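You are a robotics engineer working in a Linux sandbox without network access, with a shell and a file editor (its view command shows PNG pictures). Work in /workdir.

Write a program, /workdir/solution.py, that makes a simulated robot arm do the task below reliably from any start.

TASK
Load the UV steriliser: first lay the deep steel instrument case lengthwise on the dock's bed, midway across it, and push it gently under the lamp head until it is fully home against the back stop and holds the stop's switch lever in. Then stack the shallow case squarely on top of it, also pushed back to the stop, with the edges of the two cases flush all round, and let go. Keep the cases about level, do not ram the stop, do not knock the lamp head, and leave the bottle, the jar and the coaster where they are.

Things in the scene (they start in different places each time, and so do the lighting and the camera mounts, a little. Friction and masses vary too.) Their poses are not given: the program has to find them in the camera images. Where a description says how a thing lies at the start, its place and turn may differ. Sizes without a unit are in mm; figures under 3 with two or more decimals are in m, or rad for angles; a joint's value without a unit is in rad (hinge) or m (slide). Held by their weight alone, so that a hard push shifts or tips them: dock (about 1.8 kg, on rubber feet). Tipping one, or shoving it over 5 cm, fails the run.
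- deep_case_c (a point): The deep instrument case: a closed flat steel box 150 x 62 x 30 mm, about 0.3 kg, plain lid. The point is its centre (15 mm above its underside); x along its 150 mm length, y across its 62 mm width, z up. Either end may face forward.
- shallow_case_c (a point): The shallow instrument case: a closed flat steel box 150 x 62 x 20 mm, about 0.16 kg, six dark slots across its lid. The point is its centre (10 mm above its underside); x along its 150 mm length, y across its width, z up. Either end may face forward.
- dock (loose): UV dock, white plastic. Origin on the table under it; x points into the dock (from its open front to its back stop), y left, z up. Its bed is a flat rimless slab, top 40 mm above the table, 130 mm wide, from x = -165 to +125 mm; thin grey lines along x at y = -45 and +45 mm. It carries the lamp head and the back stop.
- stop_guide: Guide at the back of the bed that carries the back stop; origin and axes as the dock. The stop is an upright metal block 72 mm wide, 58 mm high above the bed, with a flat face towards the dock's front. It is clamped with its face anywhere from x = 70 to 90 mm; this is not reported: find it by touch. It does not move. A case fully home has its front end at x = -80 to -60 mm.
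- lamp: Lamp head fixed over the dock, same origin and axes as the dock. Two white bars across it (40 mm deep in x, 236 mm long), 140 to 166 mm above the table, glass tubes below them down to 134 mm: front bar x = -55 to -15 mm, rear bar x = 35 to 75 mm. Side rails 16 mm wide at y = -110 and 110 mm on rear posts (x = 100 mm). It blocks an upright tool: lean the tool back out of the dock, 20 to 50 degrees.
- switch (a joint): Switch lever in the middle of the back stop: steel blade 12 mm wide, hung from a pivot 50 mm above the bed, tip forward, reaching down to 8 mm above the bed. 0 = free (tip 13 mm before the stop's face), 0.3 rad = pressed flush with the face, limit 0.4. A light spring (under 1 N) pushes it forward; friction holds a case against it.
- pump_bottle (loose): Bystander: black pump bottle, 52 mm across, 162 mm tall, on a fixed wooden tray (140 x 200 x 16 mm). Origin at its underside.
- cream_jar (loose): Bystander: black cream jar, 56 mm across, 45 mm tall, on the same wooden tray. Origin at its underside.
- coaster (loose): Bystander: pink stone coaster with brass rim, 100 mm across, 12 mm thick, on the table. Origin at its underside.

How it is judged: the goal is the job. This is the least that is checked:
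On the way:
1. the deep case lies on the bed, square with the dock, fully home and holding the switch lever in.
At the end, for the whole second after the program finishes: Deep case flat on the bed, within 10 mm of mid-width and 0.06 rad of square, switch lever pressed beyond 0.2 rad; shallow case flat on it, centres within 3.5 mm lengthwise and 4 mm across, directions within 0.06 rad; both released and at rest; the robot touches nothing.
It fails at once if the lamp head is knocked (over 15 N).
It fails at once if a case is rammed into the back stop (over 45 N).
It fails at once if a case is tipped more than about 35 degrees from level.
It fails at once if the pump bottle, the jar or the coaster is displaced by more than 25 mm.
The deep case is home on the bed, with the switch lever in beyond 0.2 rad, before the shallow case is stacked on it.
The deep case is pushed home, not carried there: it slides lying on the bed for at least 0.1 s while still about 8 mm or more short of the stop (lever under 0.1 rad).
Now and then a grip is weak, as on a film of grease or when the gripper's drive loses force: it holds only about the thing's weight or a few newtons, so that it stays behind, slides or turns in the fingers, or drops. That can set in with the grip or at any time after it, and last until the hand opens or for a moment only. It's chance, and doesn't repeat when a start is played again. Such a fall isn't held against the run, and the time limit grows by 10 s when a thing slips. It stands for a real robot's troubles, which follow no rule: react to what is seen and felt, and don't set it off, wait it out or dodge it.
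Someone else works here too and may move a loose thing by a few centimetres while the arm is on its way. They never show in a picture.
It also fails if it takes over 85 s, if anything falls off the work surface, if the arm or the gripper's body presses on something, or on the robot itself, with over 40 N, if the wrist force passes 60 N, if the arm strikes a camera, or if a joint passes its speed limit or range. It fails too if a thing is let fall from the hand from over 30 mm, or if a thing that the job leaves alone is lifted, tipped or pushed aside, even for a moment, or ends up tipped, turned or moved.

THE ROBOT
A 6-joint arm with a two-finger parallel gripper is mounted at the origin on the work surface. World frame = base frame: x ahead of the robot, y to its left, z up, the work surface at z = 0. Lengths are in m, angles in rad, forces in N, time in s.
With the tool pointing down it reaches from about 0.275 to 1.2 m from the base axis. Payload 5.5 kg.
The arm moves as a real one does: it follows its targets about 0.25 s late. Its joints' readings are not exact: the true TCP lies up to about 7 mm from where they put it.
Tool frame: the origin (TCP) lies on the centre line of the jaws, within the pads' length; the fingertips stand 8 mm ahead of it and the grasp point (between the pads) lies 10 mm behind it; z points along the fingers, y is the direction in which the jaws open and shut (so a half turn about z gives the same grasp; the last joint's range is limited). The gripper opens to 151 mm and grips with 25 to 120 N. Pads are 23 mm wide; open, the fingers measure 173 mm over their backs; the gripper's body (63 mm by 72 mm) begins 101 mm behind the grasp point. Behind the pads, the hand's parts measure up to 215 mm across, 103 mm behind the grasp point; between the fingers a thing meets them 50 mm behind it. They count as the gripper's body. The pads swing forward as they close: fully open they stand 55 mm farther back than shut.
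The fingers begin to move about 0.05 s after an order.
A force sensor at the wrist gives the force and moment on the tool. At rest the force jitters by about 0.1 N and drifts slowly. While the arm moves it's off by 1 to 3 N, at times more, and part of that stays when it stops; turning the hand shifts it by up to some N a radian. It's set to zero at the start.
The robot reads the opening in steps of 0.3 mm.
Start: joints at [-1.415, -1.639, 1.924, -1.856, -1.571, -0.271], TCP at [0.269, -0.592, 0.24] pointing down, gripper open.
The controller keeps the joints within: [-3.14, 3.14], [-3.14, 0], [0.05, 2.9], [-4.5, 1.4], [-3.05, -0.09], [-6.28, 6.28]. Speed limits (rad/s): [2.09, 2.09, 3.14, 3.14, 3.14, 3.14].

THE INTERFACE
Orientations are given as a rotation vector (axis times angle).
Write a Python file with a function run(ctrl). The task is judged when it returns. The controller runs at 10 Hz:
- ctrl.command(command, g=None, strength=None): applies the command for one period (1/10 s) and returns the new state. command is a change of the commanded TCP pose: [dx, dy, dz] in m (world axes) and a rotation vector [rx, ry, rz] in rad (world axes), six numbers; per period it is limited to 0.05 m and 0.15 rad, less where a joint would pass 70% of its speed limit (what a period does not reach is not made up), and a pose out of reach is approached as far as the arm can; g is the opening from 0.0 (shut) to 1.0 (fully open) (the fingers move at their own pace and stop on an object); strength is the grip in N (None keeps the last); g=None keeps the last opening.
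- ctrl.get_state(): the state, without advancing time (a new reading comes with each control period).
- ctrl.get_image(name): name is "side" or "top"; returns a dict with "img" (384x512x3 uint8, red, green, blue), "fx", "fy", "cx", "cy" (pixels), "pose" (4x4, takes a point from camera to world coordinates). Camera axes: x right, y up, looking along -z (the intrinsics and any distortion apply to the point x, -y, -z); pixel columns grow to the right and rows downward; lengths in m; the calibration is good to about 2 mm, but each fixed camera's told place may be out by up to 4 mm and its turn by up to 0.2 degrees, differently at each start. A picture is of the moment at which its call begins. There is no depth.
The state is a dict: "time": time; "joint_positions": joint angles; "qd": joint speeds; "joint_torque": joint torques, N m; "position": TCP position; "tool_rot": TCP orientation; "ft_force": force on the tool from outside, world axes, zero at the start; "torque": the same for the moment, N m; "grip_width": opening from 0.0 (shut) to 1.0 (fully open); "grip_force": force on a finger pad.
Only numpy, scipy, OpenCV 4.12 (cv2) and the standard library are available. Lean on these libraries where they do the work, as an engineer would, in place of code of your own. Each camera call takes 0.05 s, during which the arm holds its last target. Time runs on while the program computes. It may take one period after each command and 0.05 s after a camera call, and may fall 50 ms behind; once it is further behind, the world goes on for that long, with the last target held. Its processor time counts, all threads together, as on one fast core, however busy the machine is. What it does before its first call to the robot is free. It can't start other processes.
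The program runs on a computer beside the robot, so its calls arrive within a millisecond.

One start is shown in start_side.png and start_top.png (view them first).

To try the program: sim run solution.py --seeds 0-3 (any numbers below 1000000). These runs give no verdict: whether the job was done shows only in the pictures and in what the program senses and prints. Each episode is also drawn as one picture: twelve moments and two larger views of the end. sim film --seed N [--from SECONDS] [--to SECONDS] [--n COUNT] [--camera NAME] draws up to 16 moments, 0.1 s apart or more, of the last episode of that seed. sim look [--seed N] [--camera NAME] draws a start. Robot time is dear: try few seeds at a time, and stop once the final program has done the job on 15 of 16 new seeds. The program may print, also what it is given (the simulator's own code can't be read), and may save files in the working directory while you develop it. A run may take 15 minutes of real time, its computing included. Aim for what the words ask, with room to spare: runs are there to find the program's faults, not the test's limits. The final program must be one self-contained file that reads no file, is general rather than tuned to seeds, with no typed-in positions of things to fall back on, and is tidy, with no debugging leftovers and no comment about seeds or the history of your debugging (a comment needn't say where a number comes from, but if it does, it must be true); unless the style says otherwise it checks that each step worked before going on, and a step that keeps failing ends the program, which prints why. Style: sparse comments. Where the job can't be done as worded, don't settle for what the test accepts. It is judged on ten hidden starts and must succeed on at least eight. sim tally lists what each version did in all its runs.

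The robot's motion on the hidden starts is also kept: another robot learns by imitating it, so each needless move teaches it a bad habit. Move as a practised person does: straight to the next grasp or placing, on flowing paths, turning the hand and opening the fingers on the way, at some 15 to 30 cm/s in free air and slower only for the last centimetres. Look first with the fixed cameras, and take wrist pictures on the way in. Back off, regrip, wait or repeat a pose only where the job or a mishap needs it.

View /workdir/start_side.png

View /workdir/start_top.png

```bash
cd /workdir; ls -la; sim --help; sim run --help; sim look --help; sim film --help; nproc; python3 -c "import scipy, cv2; print(scipy.__version__, cv2.__version__)"; python3 -c "import matplotlib"
```

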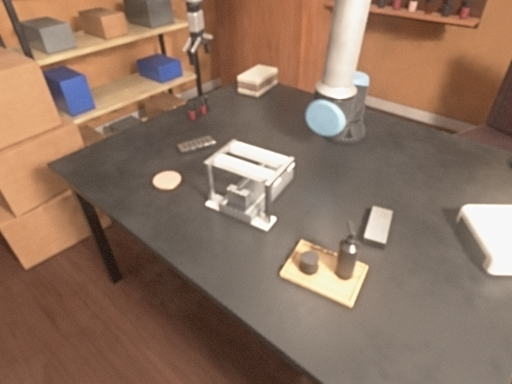

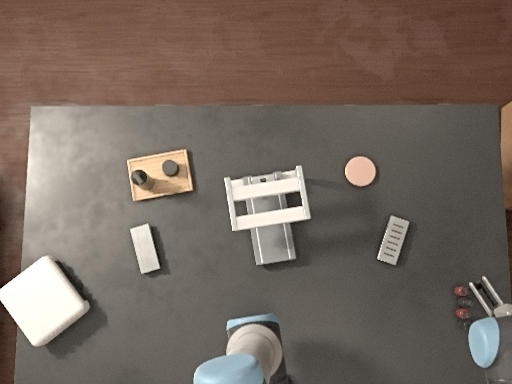

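```text
total 520
drwxr-xr-x  3 agent agent   4096 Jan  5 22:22 .
drwxr-xr-x 23 root  root    4096 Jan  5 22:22 ..
drwxr-xr-x  2 agent agent   4096 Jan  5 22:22 pics
-rw-r--r--  1 agent agent 265450 Jan  1  1970 start_side.png
-rw-r--r--  1 agent agent 252416 Jan  1  1970 start_top.png
usage: sim [-h] {run,look,film,tally} ...

positional arguments:
  {run,look,film,tally}

options:
  -h, --help            show this help message and exit
usage: sim run [-h] [--seeds SEEDS] [--film] program

positional arguments:
  program

options:
  -h, --help     show this help message and exit
  --seeds SEEDS
  --film
usage: sim look [-h] [--seed SEED] [--camera CAMERA]

options:
  -h, --help       show this help message and exit
  --seed SEED
  --camera CAMERA
usage: sim film [-h] [--seed SEED] [--from START] [--to STOP] [--n N]
                [--camera CAMERA]

options:
  -h, --help       show this help message and exit
  --seed SEED
  --from START
  --to STOP
  --n N
  --camera CAMERA
4
1.16.1 4.12.0
Traceback (most recent call last):
  File "<string>", line 1, in <module>
    import matplotlib
ModuleNotFoundError: No module named 'matplotlib'
```

```bash
cd /workdir; mkdir -p data; cat > grab.py <<'E'
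import pickle, time, glob
def run(ctrl):
    d={n:[ctrl.get_image(n) for _ in range(2)] for n in ("top","side")}
    d['state']=ctrl.get_state()
    print(d['state'])
    for n in ("top","side"):
        print({k:v for k,v in d[n][0].items() if k!='img'})
    tag="%d"%(abs(d['top'][0]['pose'][0][3])*1e7)
    print(tag)
    pickle.dump(d,open('/workdir/data/g_%s.pkl'%tag,'wb'))
E
sim run grab.py --seeds 0-1; ls data pics; sim look --seed 2; sim tally
```

```text
seed 0: ran (1.5 s)
  peaks (forces smoothed over 0.04 s; joint_speed as a share of its limit): {'wrist_N': 0.04, 'joint_speed': 0.0}
  printed:
    {'time': 0.2, 'joint_positions': array([-1.41501096, -1.63869286,  1.92418531, -1.85629659, -1.57080197,
           -0.27099762]), 'qd': array([-1.18599268e-03,  1.86349744e-04,  1.08082209e-04,  9.03409324e-04,
           -2.12810157e-04,  5.21414233e-05]), 'joint_torque': array([ 1.67741324e-02, -4.07355180e+01, -4.70628523e+01, -4.50330234e+00,
            1.27378947e-02, -2.49817300e-02]), 'position': array([ 0.26906521, -0.59172081,  0.2400158 ]), 'tool_rot': array([ 2.64149461e+00, -1.70060294e+00,  1.54990305e-06]), 'ft_force': array([-0.13277893, -0.01909995, -0.1141869 ]), 'torque': array([-0.00452151,  0.00154584, -0.00343609]), 'grip_force': 0.0, 'grip_width': 0.9990716180371354}
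    {'fx': 517.7213189742823, 'fy': 517.7213189742823, 'cx': 257.68562057978806, 'cy': 199.11939259840702, 'pose': array([[-5.89682821e-03,  9.88634870e-01, -1.50220906e-01,
             3.74731100e-01],
           [-9.99982257e-01, -5.70311608e-03,  1.72029422e-03,
             9.47273014e-03],
           [ 8.44015595e-04,  1.50228385e-01,  9.88650960e-01,
             1.68929115e+00],
           [ 0.00000000e+00,  0.00000000e+00,  0.00000000e+00,
             1.00000000e+00]])}
    {'fx': 353.3488257633331, 'fy': 353.3488257633331, 'cx': 258.2585137670201, 'cy': 182.15774768936913, 'pose': array([[-0.69603111, -0.42626463,  0.57778816,  1.27938608],
           [ 0.71784357, -0.43052844,  0.5471251 ,  0.62919737],
           [ 0.01553416,  0.79557761,  0.60565251,  0.77137725],
           [ 0.        ,  0.        ,  0.        ,  1.        ]])}
    3747310
seed 1: ran (1.5 s)
  peaks (forces smoothed over 0.04 s; joint_speed as a share of its limit): {'wrist_N': 0.04, 'joint_speed': 0.0}
  printed:
    {'time': 0.2, 'joint_positions': array([-1.41503164, -1.63869595,  1.92420244, -1.85632137, -1.57078822,
           -0.27099741]), 'qd': array([-0.00061259, -0.00012052, -0.00092513,  0.00025112,  0.0001418 ,
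           -0.00015175]), 'joint_torque': array([-4.46030585e-03, -4.07172704e+01, -4.70787456e+01, -4.51046510e+00,
            9.36050604e-03, -1.90747047e-03]), 'position': array([ 0.2690583 , -0.59172559,  0.24000927]), 'tool_rot': array([ 2.64147781e+00, -1.70063114e+00,  2.88899101e-05]), 'ft_force': array([-0.04315052, -0.03327847, -0.06883992]), 'torque': array([-0.00192232, -0.00188778,  0.0023882 ]), 'grip_force': 0.0, 'grip_width': 0.9990716180371354}
    {'fx': 517.7213189742823, 'fy': 517.7213189742823, 'cx': 257.68562057978806, 'cy': 199.11939259840702, 'pose': array([[-2.00238243e-02,  9.87569547e-01, -1.55902009e-01,
             3.59698630e-01],
           [-9.99791871e-01, -2.03880260e-02, -7.37237990e-04,
             1.92903098e-02],
           [-3.90660800e-03,  1.55854799e-01,  9.87772251e-01,
             1.71193854e+00],
           [ 0.00000000e+00,  0.00000000e+00,  0.00000000e+00,
             1.00000000e+00]])}
    {'fx': 353.3488257633331, 'fy': 353.3488257633331, 'cx': 258.2585137670201, 'cy': 182.15774768936913, 'pose': array([[-0.67477248, -0.46237242,  0.57523373,  1.27889698],
           [ 0.73777893, -0.40244425,  0.54196022,  0.64373418],
           [-0.01908795,  0.79009517,  0.61268693,  0.78555524],
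           [ 0.        ,  0.        ,  0.        ,  1.        ]])}
    3596986
2 run
data:
g_3596986.pkl
g_3747310.pkl

pics:
picture: /workdir/pics/look_1.png
version 1, grab.py: 2 runs, on seeds 0-1; peak wrist force 0 N, highest fall 0 mm, largest shift of a thing to be left alone 0 mm
The program as it stands hasn't run.
```

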